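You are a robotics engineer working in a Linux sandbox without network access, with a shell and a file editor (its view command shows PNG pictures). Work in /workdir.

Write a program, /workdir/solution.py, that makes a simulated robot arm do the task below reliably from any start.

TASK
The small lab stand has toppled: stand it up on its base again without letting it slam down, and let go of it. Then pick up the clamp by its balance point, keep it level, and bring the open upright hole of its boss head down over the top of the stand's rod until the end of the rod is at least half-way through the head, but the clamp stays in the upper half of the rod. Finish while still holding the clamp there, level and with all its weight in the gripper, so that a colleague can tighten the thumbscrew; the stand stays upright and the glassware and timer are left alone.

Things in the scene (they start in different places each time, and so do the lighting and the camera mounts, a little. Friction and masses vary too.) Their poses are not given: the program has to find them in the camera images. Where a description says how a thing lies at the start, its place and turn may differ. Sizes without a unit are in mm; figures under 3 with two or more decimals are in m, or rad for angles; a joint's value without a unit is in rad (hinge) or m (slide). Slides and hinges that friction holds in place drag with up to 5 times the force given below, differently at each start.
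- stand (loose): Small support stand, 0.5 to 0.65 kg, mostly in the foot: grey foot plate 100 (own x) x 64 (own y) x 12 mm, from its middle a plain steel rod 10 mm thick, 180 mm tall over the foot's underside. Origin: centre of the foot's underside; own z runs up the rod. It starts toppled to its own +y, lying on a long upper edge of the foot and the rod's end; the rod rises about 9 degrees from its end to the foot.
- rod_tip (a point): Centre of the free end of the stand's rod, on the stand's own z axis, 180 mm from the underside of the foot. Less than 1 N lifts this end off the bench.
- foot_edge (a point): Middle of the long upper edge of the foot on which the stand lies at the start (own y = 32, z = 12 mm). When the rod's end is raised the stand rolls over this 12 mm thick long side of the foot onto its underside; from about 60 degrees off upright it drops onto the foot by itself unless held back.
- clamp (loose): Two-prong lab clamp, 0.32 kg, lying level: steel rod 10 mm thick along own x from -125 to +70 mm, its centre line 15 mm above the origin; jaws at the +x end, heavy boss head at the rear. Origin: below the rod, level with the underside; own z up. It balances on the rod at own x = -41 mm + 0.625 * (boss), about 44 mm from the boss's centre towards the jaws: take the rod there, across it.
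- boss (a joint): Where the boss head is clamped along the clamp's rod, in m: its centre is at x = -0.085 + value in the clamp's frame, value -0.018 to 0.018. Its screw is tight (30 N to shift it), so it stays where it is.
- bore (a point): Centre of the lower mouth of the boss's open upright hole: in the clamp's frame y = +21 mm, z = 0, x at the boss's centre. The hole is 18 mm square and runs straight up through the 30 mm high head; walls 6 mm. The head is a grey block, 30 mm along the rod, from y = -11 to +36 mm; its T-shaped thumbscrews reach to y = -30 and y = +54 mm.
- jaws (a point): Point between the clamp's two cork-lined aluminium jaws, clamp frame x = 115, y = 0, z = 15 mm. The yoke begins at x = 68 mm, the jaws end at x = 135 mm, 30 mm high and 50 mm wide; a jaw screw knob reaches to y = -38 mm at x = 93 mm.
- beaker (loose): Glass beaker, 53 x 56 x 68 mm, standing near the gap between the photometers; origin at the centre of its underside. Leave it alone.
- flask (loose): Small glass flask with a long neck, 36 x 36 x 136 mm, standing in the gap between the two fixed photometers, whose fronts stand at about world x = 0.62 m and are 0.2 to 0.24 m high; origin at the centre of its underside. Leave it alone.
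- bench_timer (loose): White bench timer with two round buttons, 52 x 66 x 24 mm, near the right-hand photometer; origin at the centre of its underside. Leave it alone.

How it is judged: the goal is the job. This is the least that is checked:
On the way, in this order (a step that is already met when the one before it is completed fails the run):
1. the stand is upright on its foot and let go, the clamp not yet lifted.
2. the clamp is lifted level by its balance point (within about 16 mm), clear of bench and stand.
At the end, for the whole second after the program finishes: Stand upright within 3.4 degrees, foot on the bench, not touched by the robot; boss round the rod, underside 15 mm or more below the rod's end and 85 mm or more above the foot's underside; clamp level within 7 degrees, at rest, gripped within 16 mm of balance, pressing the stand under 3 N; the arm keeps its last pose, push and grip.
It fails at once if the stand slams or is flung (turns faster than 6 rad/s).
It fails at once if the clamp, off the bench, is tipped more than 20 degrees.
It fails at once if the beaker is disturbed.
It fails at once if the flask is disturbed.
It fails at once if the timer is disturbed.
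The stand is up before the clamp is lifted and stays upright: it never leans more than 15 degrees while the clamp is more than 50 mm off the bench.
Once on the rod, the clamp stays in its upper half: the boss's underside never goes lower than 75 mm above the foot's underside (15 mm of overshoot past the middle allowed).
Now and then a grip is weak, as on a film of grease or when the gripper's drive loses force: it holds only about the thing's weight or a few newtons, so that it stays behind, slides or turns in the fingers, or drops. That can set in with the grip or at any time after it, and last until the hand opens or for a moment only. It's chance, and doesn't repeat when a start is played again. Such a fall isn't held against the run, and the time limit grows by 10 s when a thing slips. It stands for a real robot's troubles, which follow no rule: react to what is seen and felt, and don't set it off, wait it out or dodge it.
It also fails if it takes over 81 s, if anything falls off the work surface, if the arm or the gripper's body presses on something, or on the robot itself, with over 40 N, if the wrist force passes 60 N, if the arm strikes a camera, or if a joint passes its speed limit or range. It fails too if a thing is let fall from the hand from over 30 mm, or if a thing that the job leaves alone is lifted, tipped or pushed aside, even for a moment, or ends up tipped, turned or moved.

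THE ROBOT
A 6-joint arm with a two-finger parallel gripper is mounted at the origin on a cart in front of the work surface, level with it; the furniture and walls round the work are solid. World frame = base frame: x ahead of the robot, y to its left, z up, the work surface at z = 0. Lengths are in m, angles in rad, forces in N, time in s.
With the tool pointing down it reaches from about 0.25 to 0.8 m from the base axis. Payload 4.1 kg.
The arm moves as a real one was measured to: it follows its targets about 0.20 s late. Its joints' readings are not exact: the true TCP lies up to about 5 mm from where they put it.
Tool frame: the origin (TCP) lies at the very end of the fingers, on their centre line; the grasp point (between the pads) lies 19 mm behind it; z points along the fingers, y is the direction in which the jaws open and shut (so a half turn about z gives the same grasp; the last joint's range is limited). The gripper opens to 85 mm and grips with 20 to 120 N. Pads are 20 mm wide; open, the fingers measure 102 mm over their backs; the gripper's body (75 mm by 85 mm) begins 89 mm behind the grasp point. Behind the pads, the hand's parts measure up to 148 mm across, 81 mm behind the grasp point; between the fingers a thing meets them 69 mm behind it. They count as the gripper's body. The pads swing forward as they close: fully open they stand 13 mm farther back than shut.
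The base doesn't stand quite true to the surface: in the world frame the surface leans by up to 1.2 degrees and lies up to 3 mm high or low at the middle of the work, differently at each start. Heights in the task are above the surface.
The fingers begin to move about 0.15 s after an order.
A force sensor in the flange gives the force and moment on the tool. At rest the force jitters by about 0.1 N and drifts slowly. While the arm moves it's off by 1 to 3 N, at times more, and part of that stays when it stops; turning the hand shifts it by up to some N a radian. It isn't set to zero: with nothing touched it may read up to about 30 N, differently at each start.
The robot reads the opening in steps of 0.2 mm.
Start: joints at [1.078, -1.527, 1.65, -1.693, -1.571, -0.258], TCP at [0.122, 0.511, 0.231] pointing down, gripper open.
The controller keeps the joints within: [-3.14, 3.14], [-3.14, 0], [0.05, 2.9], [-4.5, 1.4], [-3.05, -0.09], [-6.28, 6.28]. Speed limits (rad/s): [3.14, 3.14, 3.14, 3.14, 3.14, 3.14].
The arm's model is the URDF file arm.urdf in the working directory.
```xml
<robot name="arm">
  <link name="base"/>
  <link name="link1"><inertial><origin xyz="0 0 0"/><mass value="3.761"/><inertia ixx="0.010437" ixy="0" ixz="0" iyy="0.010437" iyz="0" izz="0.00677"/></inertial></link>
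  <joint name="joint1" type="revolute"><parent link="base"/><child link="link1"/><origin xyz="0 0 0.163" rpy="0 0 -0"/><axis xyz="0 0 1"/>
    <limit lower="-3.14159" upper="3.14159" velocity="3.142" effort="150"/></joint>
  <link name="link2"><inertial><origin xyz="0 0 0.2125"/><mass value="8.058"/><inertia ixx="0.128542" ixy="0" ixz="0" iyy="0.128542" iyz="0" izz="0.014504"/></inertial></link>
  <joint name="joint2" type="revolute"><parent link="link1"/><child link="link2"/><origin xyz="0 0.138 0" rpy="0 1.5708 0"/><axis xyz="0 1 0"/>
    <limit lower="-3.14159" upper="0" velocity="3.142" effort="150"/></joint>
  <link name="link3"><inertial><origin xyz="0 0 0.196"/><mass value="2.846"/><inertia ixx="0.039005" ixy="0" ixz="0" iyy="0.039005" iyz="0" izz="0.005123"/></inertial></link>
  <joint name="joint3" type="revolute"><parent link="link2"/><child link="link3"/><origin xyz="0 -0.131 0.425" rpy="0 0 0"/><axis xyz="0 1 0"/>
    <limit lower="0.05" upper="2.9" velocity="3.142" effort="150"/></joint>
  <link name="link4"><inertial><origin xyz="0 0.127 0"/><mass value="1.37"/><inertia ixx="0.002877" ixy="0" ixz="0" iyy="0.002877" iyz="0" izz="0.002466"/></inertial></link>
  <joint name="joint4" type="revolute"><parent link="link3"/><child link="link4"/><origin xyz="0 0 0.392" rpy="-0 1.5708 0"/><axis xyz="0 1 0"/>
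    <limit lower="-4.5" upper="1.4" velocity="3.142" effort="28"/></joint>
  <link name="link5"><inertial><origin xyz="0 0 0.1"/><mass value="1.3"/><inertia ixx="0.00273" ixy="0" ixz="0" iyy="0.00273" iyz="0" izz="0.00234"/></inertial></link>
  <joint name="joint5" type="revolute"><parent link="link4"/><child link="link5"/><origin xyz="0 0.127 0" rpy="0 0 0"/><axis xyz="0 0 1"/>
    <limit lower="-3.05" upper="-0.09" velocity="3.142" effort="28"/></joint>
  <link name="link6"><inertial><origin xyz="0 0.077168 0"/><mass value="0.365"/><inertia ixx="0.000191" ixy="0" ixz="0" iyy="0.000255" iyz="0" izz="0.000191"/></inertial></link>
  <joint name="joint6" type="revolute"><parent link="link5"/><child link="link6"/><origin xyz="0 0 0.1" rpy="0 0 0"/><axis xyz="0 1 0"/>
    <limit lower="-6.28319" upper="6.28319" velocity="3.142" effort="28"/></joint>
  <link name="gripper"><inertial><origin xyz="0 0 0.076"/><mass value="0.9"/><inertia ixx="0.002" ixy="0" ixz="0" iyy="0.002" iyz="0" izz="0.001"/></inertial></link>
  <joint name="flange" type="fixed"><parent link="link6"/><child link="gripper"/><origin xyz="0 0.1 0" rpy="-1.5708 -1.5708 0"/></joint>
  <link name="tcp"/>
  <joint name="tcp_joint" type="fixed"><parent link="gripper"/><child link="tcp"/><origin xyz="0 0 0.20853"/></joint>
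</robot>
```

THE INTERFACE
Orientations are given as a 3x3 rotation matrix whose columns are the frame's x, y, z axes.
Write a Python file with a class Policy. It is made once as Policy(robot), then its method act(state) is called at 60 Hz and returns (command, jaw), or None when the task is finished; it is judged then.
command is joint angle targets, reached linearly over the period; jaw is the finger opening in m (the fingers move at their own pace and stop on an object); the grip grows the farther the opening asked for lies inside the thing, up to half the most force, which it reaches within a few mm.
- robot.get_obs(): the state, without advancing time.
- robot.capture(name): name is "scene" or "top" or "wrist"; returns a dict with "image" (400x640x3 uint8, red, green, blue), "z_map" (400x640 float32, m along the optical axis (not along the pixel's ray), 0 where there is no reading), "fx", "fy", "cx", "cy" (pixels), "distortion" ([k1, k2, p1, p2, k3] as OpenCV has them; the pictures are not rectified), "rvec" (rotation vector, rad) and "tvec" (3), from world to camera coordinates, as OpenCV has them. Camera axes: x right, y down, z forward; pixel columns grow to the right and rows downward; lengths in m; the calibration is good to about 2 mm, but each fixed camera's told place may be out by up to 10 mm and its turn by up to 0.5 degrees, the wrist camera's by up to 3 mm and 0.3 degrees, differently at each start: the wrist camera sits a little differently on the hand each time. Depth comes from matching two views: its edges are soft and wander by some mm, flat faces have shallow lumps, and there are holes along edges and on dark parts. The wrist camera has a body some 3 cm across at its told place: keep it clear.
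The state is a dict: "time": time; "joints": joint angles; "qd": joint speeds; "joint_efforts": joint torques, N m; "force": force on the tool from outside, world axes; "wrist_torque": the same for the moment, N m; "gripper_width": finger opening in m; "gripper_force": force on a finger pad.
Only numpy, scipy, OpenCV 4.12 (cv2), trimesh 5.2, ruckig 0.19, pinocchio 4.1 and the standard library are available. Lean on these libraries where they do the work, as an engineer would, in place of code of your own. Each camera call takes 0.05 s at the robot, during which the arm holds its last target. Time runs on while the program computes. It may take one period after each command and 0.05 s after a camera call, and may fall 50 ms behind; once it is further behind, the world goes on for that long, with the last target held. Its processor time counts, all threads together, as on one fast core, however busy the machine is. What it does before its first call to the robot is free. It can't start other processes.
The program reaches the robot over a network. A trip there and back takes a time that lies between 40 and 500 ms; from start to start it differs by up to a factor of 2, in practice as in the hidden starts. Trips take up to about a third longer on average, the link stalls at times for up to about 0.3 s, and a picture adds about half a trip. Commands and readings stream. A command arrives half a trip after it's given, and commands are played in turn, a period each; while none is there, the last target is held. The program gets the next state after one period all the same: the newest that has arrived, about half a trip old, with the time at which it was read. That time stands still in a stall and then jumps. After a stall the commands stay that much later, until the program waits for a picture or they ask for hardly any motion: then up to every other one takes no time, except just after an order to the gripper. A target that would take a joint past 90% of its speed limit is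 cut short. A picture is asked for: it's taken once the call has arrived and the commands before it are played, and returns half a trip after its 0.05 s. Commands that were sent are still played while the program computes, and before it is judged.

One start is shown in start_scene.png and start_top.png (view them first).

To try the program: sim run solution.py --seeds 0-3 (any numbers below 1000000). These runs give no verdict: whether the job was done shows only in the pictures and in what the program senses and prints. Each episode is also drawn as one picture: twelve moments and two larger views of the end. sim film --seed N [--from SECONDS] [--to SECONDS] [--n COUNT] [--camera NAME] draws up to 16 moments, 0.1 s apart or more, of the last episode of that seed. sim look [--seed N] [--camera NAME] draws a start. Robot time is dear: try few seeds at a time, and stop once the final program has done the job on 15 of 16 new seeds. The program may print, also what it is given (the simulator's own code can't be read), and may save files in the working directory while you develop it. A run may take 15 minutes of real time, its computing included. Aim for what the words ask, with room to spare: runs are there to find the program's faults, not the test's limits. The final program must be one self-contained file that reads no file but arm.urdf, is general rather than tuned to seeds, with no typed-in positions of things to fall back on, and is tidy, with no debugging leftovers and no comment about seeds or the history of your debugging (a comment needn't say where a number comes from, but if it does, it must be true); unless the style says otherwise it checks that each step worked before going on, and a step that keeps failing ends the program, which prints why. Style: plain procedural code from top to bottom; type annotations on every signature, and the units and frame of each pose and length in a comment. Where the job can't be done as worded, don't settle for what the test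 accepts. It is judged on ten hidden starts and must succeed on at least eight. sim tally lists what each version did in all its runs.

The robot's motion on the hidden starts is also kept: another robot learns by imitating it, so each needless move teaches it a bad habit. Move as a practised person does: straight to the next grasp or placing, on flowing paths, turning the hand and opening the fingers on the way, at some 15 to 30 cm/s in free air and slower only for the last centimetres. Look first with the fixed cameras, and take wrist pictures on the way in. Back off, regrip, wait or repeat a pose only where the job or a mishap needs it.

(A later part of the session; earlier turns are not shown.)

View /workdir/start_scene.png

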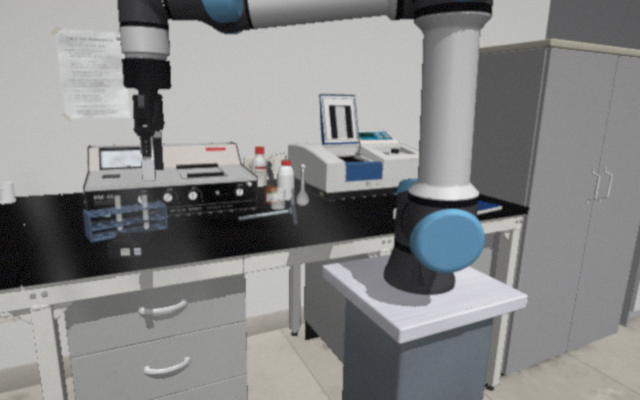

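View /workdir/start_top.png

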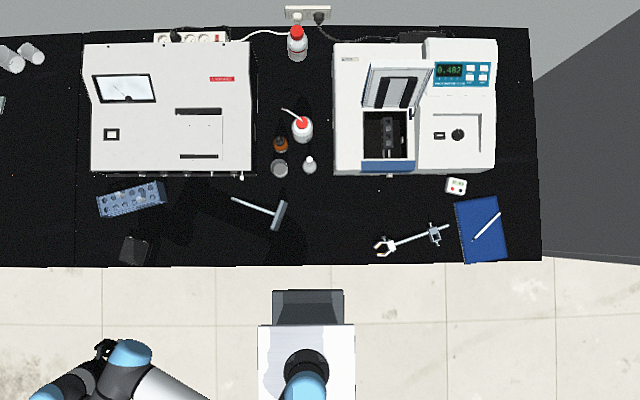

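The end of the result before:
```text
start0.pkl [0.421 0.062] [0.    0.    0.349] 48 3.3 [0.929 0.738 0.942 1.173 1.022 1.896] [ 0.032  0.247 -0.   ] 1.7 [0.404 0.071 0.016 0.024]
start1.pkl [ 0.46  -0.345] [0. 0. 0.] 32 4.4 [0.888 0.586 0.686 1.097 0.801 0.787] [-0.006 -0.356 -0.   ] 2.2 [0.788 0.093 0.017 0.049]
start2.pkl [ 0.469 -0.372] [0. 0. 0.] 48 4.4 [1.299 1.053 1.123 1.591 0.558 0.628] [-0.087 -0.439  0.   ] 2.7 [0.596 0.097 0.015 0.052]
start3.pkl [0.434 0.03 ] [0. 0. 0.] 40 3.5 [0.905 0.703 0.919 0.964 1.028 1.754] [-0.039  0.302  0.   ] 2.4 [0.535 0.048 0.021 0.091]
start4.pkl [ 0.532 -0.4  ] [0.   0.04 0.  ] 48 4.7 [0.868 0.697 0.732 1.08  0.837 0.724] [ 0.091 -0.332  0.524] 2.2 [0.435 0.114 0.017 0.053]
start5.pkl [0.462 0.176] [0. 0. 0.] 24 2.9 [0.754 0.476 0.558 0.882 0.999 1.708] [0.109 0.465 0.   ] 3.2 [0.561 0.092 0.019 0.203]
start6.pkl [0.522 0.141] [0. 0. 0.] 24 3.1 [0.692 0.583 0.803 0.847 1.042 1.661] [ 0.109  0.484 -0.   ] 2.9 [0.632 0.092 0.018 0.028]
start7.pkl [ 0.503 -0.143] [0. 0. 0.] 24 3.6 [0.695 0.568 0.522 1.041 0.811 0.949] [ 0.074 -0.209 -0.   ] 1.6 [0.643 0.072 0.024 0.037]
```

```bash
cd /workdir; sim run dev/trial.py --seeds 0-1; ls pics
```

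```text
seed 0: ran (22.42 s, 0.33 s of it while the program computed)
  peaks (forces smoothed over 0.04 s; joint_speed as a share of its limit): {'wrist_N': 38.2, 'joint_speed': 0.55}
  printed:
    plan [1.38777878e-17 1.38777878e-17 0.00000000e+00] 40.00000000000001 0.0
    3.83 stand 0.719 [-6.445 -2.189 -5.708]
    5.71 gripped False
    9.21 raised
    9.69 down True 0.001
    10.34 upright 0.634 [2.000e-03 5.048e+00 1.648e+00]
    12.47 clamp 0.013 0.728 [1.096 0.882 0.541] 0.014
    14.32 gripped2 0.015 False 0.555 [-2.62   1.719 -0.083]
    16.96 rod 0.864 [-0.836 -2.164 -1.275]
    18.23 entry
    20.96 end False [ 0.171  0.021 -0.186]
    saved data/run7655513317.pkl
seed 1: ran (13.08 s, 0.19 s of it while the program computed)
  peaks (forces smoothed over 0.04 s; joint_speed as a share of its limit): {'wrist_N': 12.13, 'joint_speed': 0.5}
  printed:
    plan [1.38777878e-17 1.38777878e-17 0.00000000e+00] 48.0 0.0
    4.62 stand 0.676 [ 2.908 -9.59   3.815]
    6.47 gripped False
    9.96 raised
    10.44 down True 0.0
    11.09 upright 0.578 [1.949 1.745 3.532]
    Stopped: the path leaves the arm's range.
    saved data/run7628748125.pkl
seed 0 drawn, picture: /workdir/pics/film_10_0.png
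seed 1 drawn, picture: /workdir/pics/film_10_1.png
2 run
a.png
b.png
c.png
film_10_0.png
film_10_1.png
```

View /workdir/pics/film_10_0.png

```bash
cd /workdir; cat > dev/show.py <<'E'
import pickle,sys
exec(open('dev/trial.py').read());exec(open('dev/draw.py').read())
np.set_printoptions(precision=3,suppress=True,linewidth=200)
L=pickle.load(open(sys.argv[1],'rb'))
o=[]
for name,i,t,pose,a in L['notes']:
    if name in('gripped','down'):continue
    v=prepare(L['shots'][i][1])
    parts=STAND_LYING if name=='stand' else clamp_parts(a[0]) if name in('clamp','gripped2') else STAND
    im=draw(v,[(pose,parts)] if pose is not None else [],2,(110,530,20,370));cv2.putText(im,name,(5,25),0,1,(0,255,0),2);o.append(im)
while len(o)%4:o.append(o[0]*0)
for k in range(0,len(o),4): cv2.imwrite(f'pics/s{k//4}.png',np.vstack([np.hstack(o[k:k+2]),np.hstack(o[k+2:k+4])]))
E
cat > dev/tr.py <<'E'
import pickle,sys
exec(open('dev/trial.py').read())
np.set_printoptions(precision=2,suppress=True,linewidth=200)
L=pickle.load(open(sys.argv[1],'rb'));a,b,k=float(sys.argv[2]),float(sys.argv[3]),int(sys.argv[4])
f0=L['states'][0][0]['force'];m0=L['states'][0][0]['wrist_torque']
for s,(q,j) in L['states'][::k]:
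    if a<=s['time']<=b: print(f"{s['time']:.2f}",tool_pose(s['joints'])[:3,3]*1e3,(tool_pose(q)-tool_pose(s['joints']))[:3,3]*1e3,s['force']-f0,s['wrist_torque']-m0,j,round(s['gripper_width']*1e3,1),round(s['gripper_force'],1))
E
python dev/show.py data/run7655513317.pkl; python dev/tr.py data/run7655513317.pkl 4.6 10.6 5;python dev/tr.py data/run7655513317.pkl 13.5 15.5 5
```

View /workdir/pics/s0.png

View /workdir/pics/s1.png

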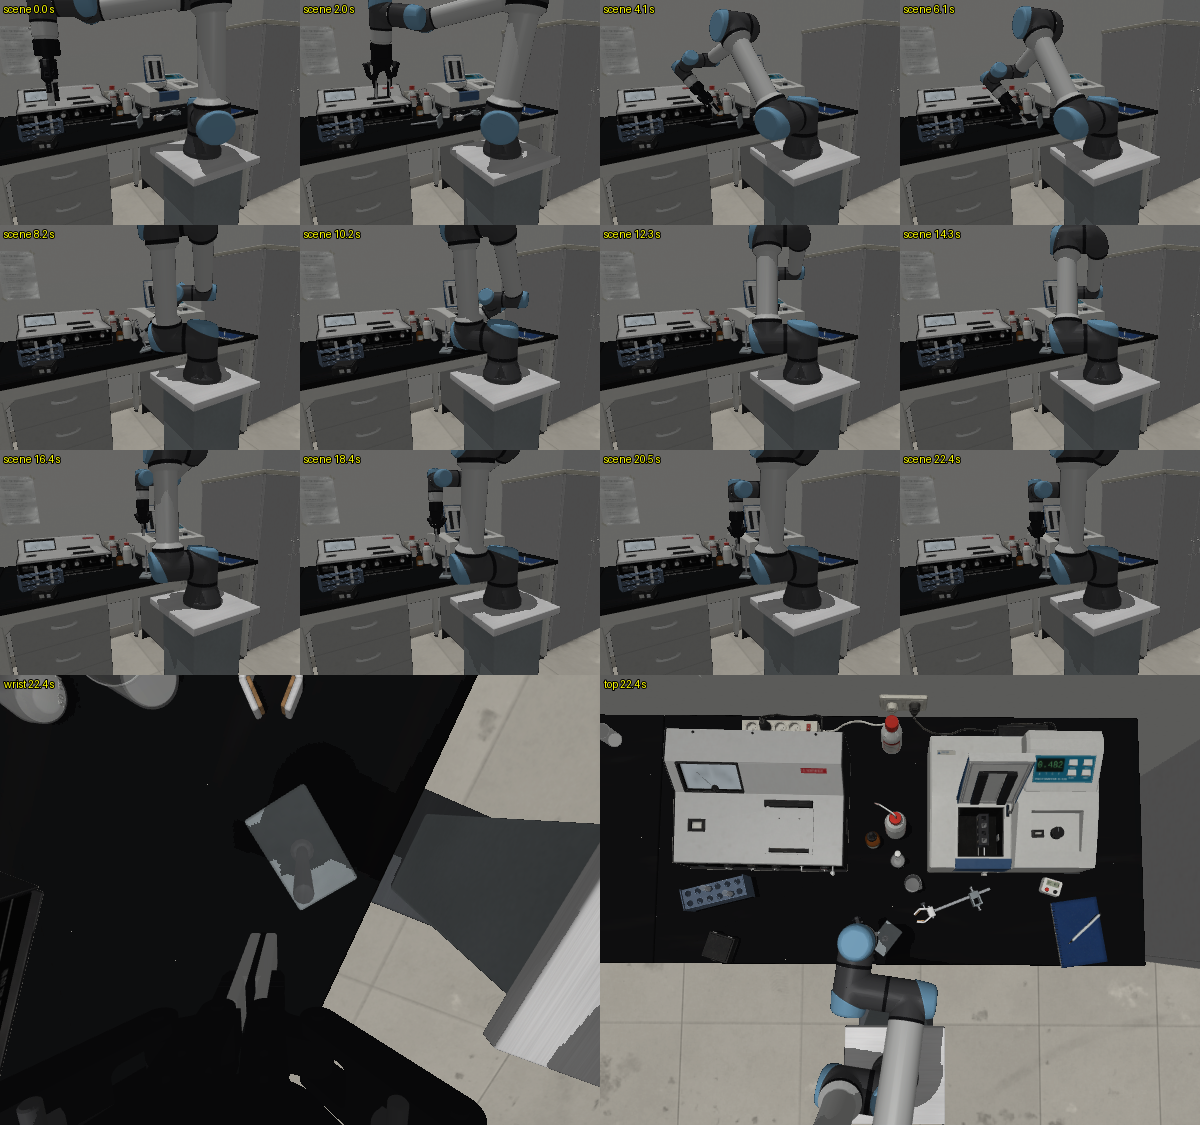

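```text
4.67 [512.2  139.97  43.53] [-12.29 -11.73 -20.93] [-3.02 -8.29  2.91] [ 0.99 -0.49  0.12] 0.044 44.1 0.0
4.76 [507.42 135.7   35.52] [ -9.22  -9.65 -16.27] [-3.24 -8.2   2.97] [ 0.99 -0.51  0.13] 0.044 44.1 0.0
4.84 [503.7  132.06  29.14] [ -6.74  -7.61 -12.33] [-3.09 -7.74  3.03] [ 0.97 -0.51  0.11] 0.044 44.1 0.0
4.92 [501.01 129.13  24.27] [-4.7  -5.52 -8.75] [-2.79 -7.35  3.31] [ 0.97 -0.49  0.13] 0.044 44.1 0.0
5.01 [499.01 126.85  20.62] [-2.86 -3.44 -5.41] [-2.67 -7.9   2.95] [ 0.97 -0.5   0.12] 0.044 44.1 0.0
5.09 [497.63 125.22  18.04] [-1.48 -1.81 -2.83] [-3.16 -7.51  2.68] [ 0.97 -0.51  0.14] 0.044 44.1 0.0
5.17 [496.85 124.27  16.57] [-0.7  -0.86 -1.36] [-3.29 -8.23  3.07] [ 0.96 -0.52  0.13] 0.0 44.1 0.0
5.26 [496.47 123.8   15.81] [-0.32 -0.38 -0.6 ] [-3.   -7.86  3.43] [ 0.94 -0.5   0.12] 0.0 44.1 0.0
5.34 [496.26 123.58  15.48] [-0.11 -0.17 -0.27] [-2.94 -7.57  3.38] [ 0.96 -0.51  0.12] 0.0 44.1 0.0
5.42 [496.18 123.46  15.34] [-0.03 -0.05 -0.12] [-3.02 -7.59  3.21] [ 0.97 -0.5   0.12] 0.0 34.3 0.0
5.51 [496.16 123.45  15.26] [-0.01 -0.04 -0.05] [-2.99 -7.57  3.39] [ 0.96 -0.5   0.12] 0.0 21.8 0.0
5.59 [496.2  123.39  15.21] [-0.05  0.02 -0.  ] [-7.41 -3.64  4.52] [ 1.58  0.48 -0.76] 0.0 9.3 4.8
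5.67 [496.3  123.32  15.39] [-0.15  0.09 -0.18] [-2.03 -7.63  5.52] [ 0.58 -0.4   0.35] 0.0 4.2 62.8
5.76 [496.31 123.35  15.39] [-0.16  0.06 -0.16] [-2.13 -7.6   5.44] [ 0.6  -0.4   0.34] 0.0 4.2 62.8
5.84 [496.34 123.34  15.42] [-0.2   0.05 -0.09] [-1.99 -7.68  5.55] [ 0.6  -0.4   0.36] 0.0 4.2 62.8
5.92 [496.31 123.34  15.39] [-0.2   0.01  0.24] [-2.06 -7.53  5.53] [ 0.6  -0.42  0.35] 0.0 4.2 62.8
6.01 [496.31 123.38  15.41] [-0.26 -0.12  0.81] [-2.12 -7.24  4.82] [ 0.73 -0.51  0.36] 0.0 4.2 62.7
6.09 [496.31 123.35  15.53] [-0.36 -0.24  1.63] [-1.5  -7.22  3.05] [ 0.96 -0.78  0.4 ] 0.0 4.2 62.6
6.17 [496.2  123.33  15.75] [-0.41 -0.45  2.76] [-1.83 -7.34  3.13] [ 0.97 -0.78  0.4 ] 0.0 4.2 62.5
6.26 [496.11 123.2   16.32] [-0.55 -0.67  4.03] [-2.36 -7.92  2.6 ] [ 0.91 -0.67  0.35] 0.0 4.2 62.5
6.34 [496.   123.08  17.25] [-0.78 -1.02  5.47] [-2.08 -7.58  2.63] [ 0.89 -0.66  0.37] 0.0 4.2 62.5
6.42 [495.87 122.81  18.43] [-1.11 -1.41  7.26] [-2.63 -7.37  2.13] [ 0.83 -0.64  0.36] 0.0 4.2 62.5
6.51 [495.58 122.5   20.41] [-1.43 -1.98  9.21] [-3.27 -8.    2.16] [ 0.8  -0.57  0.34] 0.0 4.2 62.5
6.59 [495.23 121.96  22.78] [-1.91 -2.61 11.57] [-2.58 -8.07  1.48] [ 0.75 -0.54  0.33] 0.0 4.2 62.5
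6.67 [494.68 121.23  25.77] [-2.43 -3.39 13.67] [-2.57 -8.68  1.35] [ 0.63 -0.53  0.33] 0.0 4.2 62.5
6.76 [494.   120.35  29.51] [-3.11 -4.4  15.11] [-3.17 -8.69  0.13] [ 0.75 -0.57  0.28] 0.0 4.2 62.4
6.83 [493.17 119.3   33.41] [-3.96 -5.65 16.25] [-2.71 -8.9  -0.41] [ 0.76 -0.49  0.24] 0.0 4.2 62.4
6.92 [491.96 117.64  38.63] [-4.76 -6.73 16.08] [-4.14 -7.98 -0.48] [ 0.73 -0.43  0.2 ] 0.0 4.2 62.4
7.01 [490.58 115.76  43.6 ] [-5.74 -8.05 16.13] [-3.39 -8.65 -1.23] [ 0.61 -0.37  0.19] 0.0 4.2 62.3
7.09 [488.84 113.41  48.5 ] [-6.69 -9.33 16.11] [-3.86 -7.77 -1.03] [ 0.47 -0.22  0.17] 0.0 4.2 62.3
7.17 [486.86 110.66  53.51] [ -7.72 -10.62  15.7 ] [-3.73 -7.35 -0.79] [ 0.34 -0.09  0.16] 0.0 4.2 62.4
7.26 [484.52 107.49  58.48] [ -8.66 -11.85  14.97] [-3.37 -6.85 -0.97] [0.25 0.06 0.14] 0.0 4.2 62.5
7.34 [481.88 103.9   63.27] [ -9.52 -12.95  13.96] [-1.79 -7.67  0.75] [0.2  0.16 0.11] 0.0 4.2 62.6
7.42 [478.92  99.88  67.82] [-10.23 -13.81  12.66] [-3.89 -5.96  2.1 ] [0.18 0.3  0.12] 0.0 4.2 62.7
7.51 [475.73  95.61  72.08] [-10.79 -14.53  11.08] [-3.41 -5.51  3.48] [0.28 0.35 0.16] 0.0 4.2 62.8
7.59 [472.29  91.06  75.9 ] [-11.12 -14.98   9.37] [-3.08 -5.61  5.6 ] [0.44 0.38 0.19] 0.0 4.2 63.0
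7.67 [468.72  86.33  79.24] [-11.26 -15.16   7.57] [-4.28 -5.41  8.43] [0.61 0.31 0.21] 0.0 4.2 63.2
7.76 [465.05  81.49  82.07] [-11.16 -15.05   5.77] [-3.68 -5.1  12.54] [0.86 0.13 0.25] 0.0 4.2 63.5
7.84 [461.38  76.68  84.38] [-10.88 -14.7    4.02] [-3.12 -5.79 15.71] [ 1.17 -0.1   0.26] 0.0 4.2 63.7
7.92 [457.77  71.95  86.15] [-10.4  -14.1    2.43] [-4.57 -5.5  20.08] [ 1.55 -0.31  0.27] 0.0 4.2 64.0
8.01 [454.34  67.33  87.44] [ -9.81 -13.24   1.03] [-5.64 -8.36 22.53] [ 2.03 -0.62  0.34] 0.0 4.2 64.3
8.09 [451.16  62.92  88.34] [ -9.16 -12.15  -0.21] [-6.99 -8.22 27.25] [ 2.6  -0.83  0.51] 0.0 4.2 64.6
8.18 [448.21  58.82  88.82] [ -8.41 -10.92  -1.14] [-9.77 -8.95 30.79] [ 3.31 -0.98  0.83] 0.0 4.2 64.9
8.26 [445.55  55.    89.01] [-7.59 -9.53 -1.84] [-11.31 -10.56  34.48] [ 4.16 -1.09  1.34] 0.0 4.2 65.2
8.34 [443.24  51.39  88.88] [-6.79 -7.89 -2.22] [ -8.51 -13.27  29.92] [ 3.02 -1.55  0.35] 0.0 4.2 64.8
8.43 [441.13  48.26  88.49] [-5.86 -6.29 -2.28] [ -6.53 -12.89  24.38] [ 2.49 -1.49  0.07] 0.0 4.2 64.5
8.51 [439.24  45.71  87.95] [-4.84 -4.89 -2.11] [ -5.5  -10.86  19.72] [ 2.08 -1.3  -0.06] 0.0 4.2 64.2
8.58 [437.84  43.82  87.51] [-4.03 -3.78 -1.93] [ -4.57 -11.29  15.84] [ 1.63 -1.02 -0.13] 0.0 4.2 64.0
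8.68 [436.47  41.97  87.01] [-3.02 -2.4  -1.6 ] [ -3.58 -11.34  12.91] [ 1.24 -0.8  -0.24] 0.0 4.2 63.8
8.76 [435.54  40.74  86.64] [-2.26 -1.41 -1.32] [ -2.23 -10.19  11.14] [ 0.9  -0.57 -0.31] 0.0 4.2 63.7
8.84 [434.85  39.86  86.36] [-1.63 -0.6  -1.06] [ -2.77 -10.08   9.37] [ 0.66 -0.43 -0.38] 0.0 4.2 63.6
8.93 [434.43  39.3   86.19] [-1.21 -0.04 -0.89] [ -2.2  -10.08   8.84] [ 0.49 -0.34 -0.46] 0.0 4.2 63.4
9.01 [434.23  39.07  86.17] [-1.01  0.19 -0.88] [ 1.66 -5.97  7.78] [ 0.86 -0.76 -0.6 ] 0.0 4.2 62.9
9.09 [434.15  39.04  86.18] [-0.94  0.23 -0.89] [ 1.55 -5.02  8.92] [ 1.25 -0.96 -0.48] 0.0 4.2 62.8
9.18 [434.1   39.01  86.18] [-0.88  0.25 -0.88] [ 1.81 -4.69  9.29] [ 1.38 -1.   -0.44] 0.0 4.2 62.8
9.38 [434.07  38.99  86.19] [-0.85  0.27 -0.89] [ 2.04 -4.56  9.22] [ 1.35 -1.03 -0.44] 0.0 4.2 62.8
9.45 [434.06  38.96  86.18] [-0.85  0.3  -1.09] [ 1.94 -4.68  9.23] [ 1.36 -1.   -0.45] 0.0 4.2 62.8
9.56 [434.09  38.97  86.21] [-0.87  0.3  -1.44] [ 2.12 -4.49  9.35] [ 1.37 -1.03 -0.45] 0.0 4.2 62.8
9.64 [434.08  38.97  86.2 ] [-0.86  0.29 -1.77] [ 1.53 -4.97 10.2 ] [ 1.51 -1.07 -0.34] 0.0 4.2 62.9
9.72 [434.1   38.96  86.12] [-0.88  0.3  -1.82] [-3.27 -6.01 15.78] [ 2.53 -1.27  0.4 ] 0.0 4.2 63.4
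9.81 [434.19  38.93  86.06] [-0.97  0.33 -1.76] [-10.03  -7.58  24.87] [ 4.14 -1.61  1.61] 0.0 4.2 64.2
9.89 [434.33  38.9   85.99] [-1.11  0.36 -1.7 ] [-10.36  -6.64  28.82] [ 5.13 -2.19  1.8 ] 0.0 4.2 64.2
9.97 [434.43  38.9   85.94] [-1.21  0.36 -1.65] [-10.97  -6.31  31.16] [ 5.69 -2.5   1.96] 0.0 4.2 64.3
10.06 [434.51  38.88  85.94] [-1.3   0.39 -1.64] [-10.78  -5.86  32.88] [ 6.01 -2.66  2.04] 0.044 4.2 64.4
10.14 [434.54  38.89  85.93] [-1.32  0.37 -1.63] [-11.3   -5.91  33.41] [ 6.12 -2.71  2.09] 0.044 4.2 64.4
10.22 [434.51  38.96  85.89] [-1.29  0.3  -1.59] [-1.2   0.58 23.79] [ 5.02 -2.76  0.94] 0.044 6.9 35.0
10.31 [433.32  39.21  84.47] [-0.11  0.06 -0.18] [-1.86 -6.5  -3.77] [-1.69  1.6   0.13] 0.044 18.9 0.0
10.53 [433.22  39.27  84.3 ] [-0.3  -0.41  0.29] [-1.7  -6.24 -3.45] [-1.67  1.55  0.13] 0.044 43.9 0.0
13.57 [ 554.88 -211.21   14.09] [-0.01  0.18 -9.38] [ 1.09 -8.84 -0.31] [-0.26  0.23  0.09] 0.044 44.1 0.0
13.66 [ 554.89 -211.12    9.99] [-0.02  0.09 -5.4 ] [ 0.99 -9.01 -0.08] [-0.27  0.24  0.1 ] 0.044 44.1 0.0
13.74 [ 554.8  -211.03    7.24] [ 0.07  0.01 -2.64] [ 1.03 -8.61  0.15] [-0.26  0.23  0.09] 0.044 44.1 0.0
13.82 [ 554.84 -211.05    5.82] [ 0.03  0.02 -1.23] [ 0.88 -8.65  0.17] [-0.26  0.23  0.1 ] 0.0 44.1 0.0
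13.91 [ 554.82 -211.04    5.09] [ 0.05  0.01 -0.5 ] [ 0.93 -8.51  0.59] [-0.26  0.24  0.08] 0.0 44.1 0.0
13.99 [ 554.88 -211.01    4.84] [-0.01 -0.02 -0.24] [ 0.82 -8.51  0.64] [-0.24  0.24  0.09] 0.0 41.6 0.0
14.07 [ 554.85 -211.04    4.67] [ 0.02  0.01 -0.08] [ 0.99 -8.37  0.36] [-0.23  0.24  0.09] 0.0 29.4 0.0
14.16 [ 554.82 -211.01    4.61] [ 0.05 -0.02 -0.02] [ 0.97 -8.4   0.43] [-0.26  0.24  0.09] 0.0 16.9 0.0
14.24 [ 554.99 -211.12    4.82] [-0.12  0.1  -0.22] [-1.38 -6.87  7.28] [0.15 0.9  0.11] 0.0 5.1 50.6
14.32 [ 555.04 -211.15    4.91] [-0.17  0.12 -0.32] [ 0.08 -7.9   4.19] [-0.11  0.5   0.09] 0.0 4.2 62.5
14.62 [ 554.96 -211.09    4.69] [-0.09  0.06  0.67] [ 0.76 -8.39  1.5 ] [-0.23  0.25  0.1 ] 0.0 8.6 13.2
14.71 [ 554.96 -211.06    4.72] [-0.09  0.03  4.16] [ 0.99 -8.38  1.15] [-0.24  0.19  0.11] 0.0 8.3 15.3
14.79 [ 554.82 -210.95    4.86] [ 0.04 -0.08 11.6 ] [ 1.23 -8.45 -1.15] [-0.25  0.11  0.08] 0.0 8.3 15.2
14.88 [ 554.74 -210.88    6.44] [ 0.12 -0.14 22.18] [ 1.35 -8.84 -2.34] [-0.24  0.14  0.11] 0.0 8.3 15.2
14.96 [ 554.69 -210.88   10.62] [ 0.18 -0.14 34.56] [ 0.93 -8.49 -2.47] [-0.23  0.17  0.1 ] 0.0 8.1 15.2
15.04 [ 555.09 -211.31   18.94] [-0.22  0.29 46.5 ] [ 0.68 -8.75 -0.99] [-0.24  0.18  0.1 ] 0.0 0.7 0.0
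15.12 [ 554.86 -211.04   30.31] [-0.    0.13 57.99] [ 0.31 -8.2  -1.41] [-0.25  0.25  0.1 ] 0.0 0.0 0.0
15.21 [ 555.04 -211.14   46.02] [-0.33  1.48 66.39] [ 0.59 -8.96 -0.97] [-0.27  0.24  0.1 ] 0.0 0.0 0.0
15.29 [ 555.27 -211.22   65.19] [-0.97  5.09 71.1 ] [ 0.91 -7.98 -1.65] [-0.27  0.23  0.09] 0.0 0.0 0.0
15.38 [ 555.4  -210.82   86.83] [-1.87 11.28 71.66] [ 1.8  -9.89 -0.35] [-0.3   0.25  0.08] 0.0 0.0 0.0
15.46 [ 555.37 -209.17  109.79] [-3.01 19.7  67.95] [ 1.62 -7.94  0.22] [-0.32  0.25  0.1 ] 0.0 0.0 0.0
```

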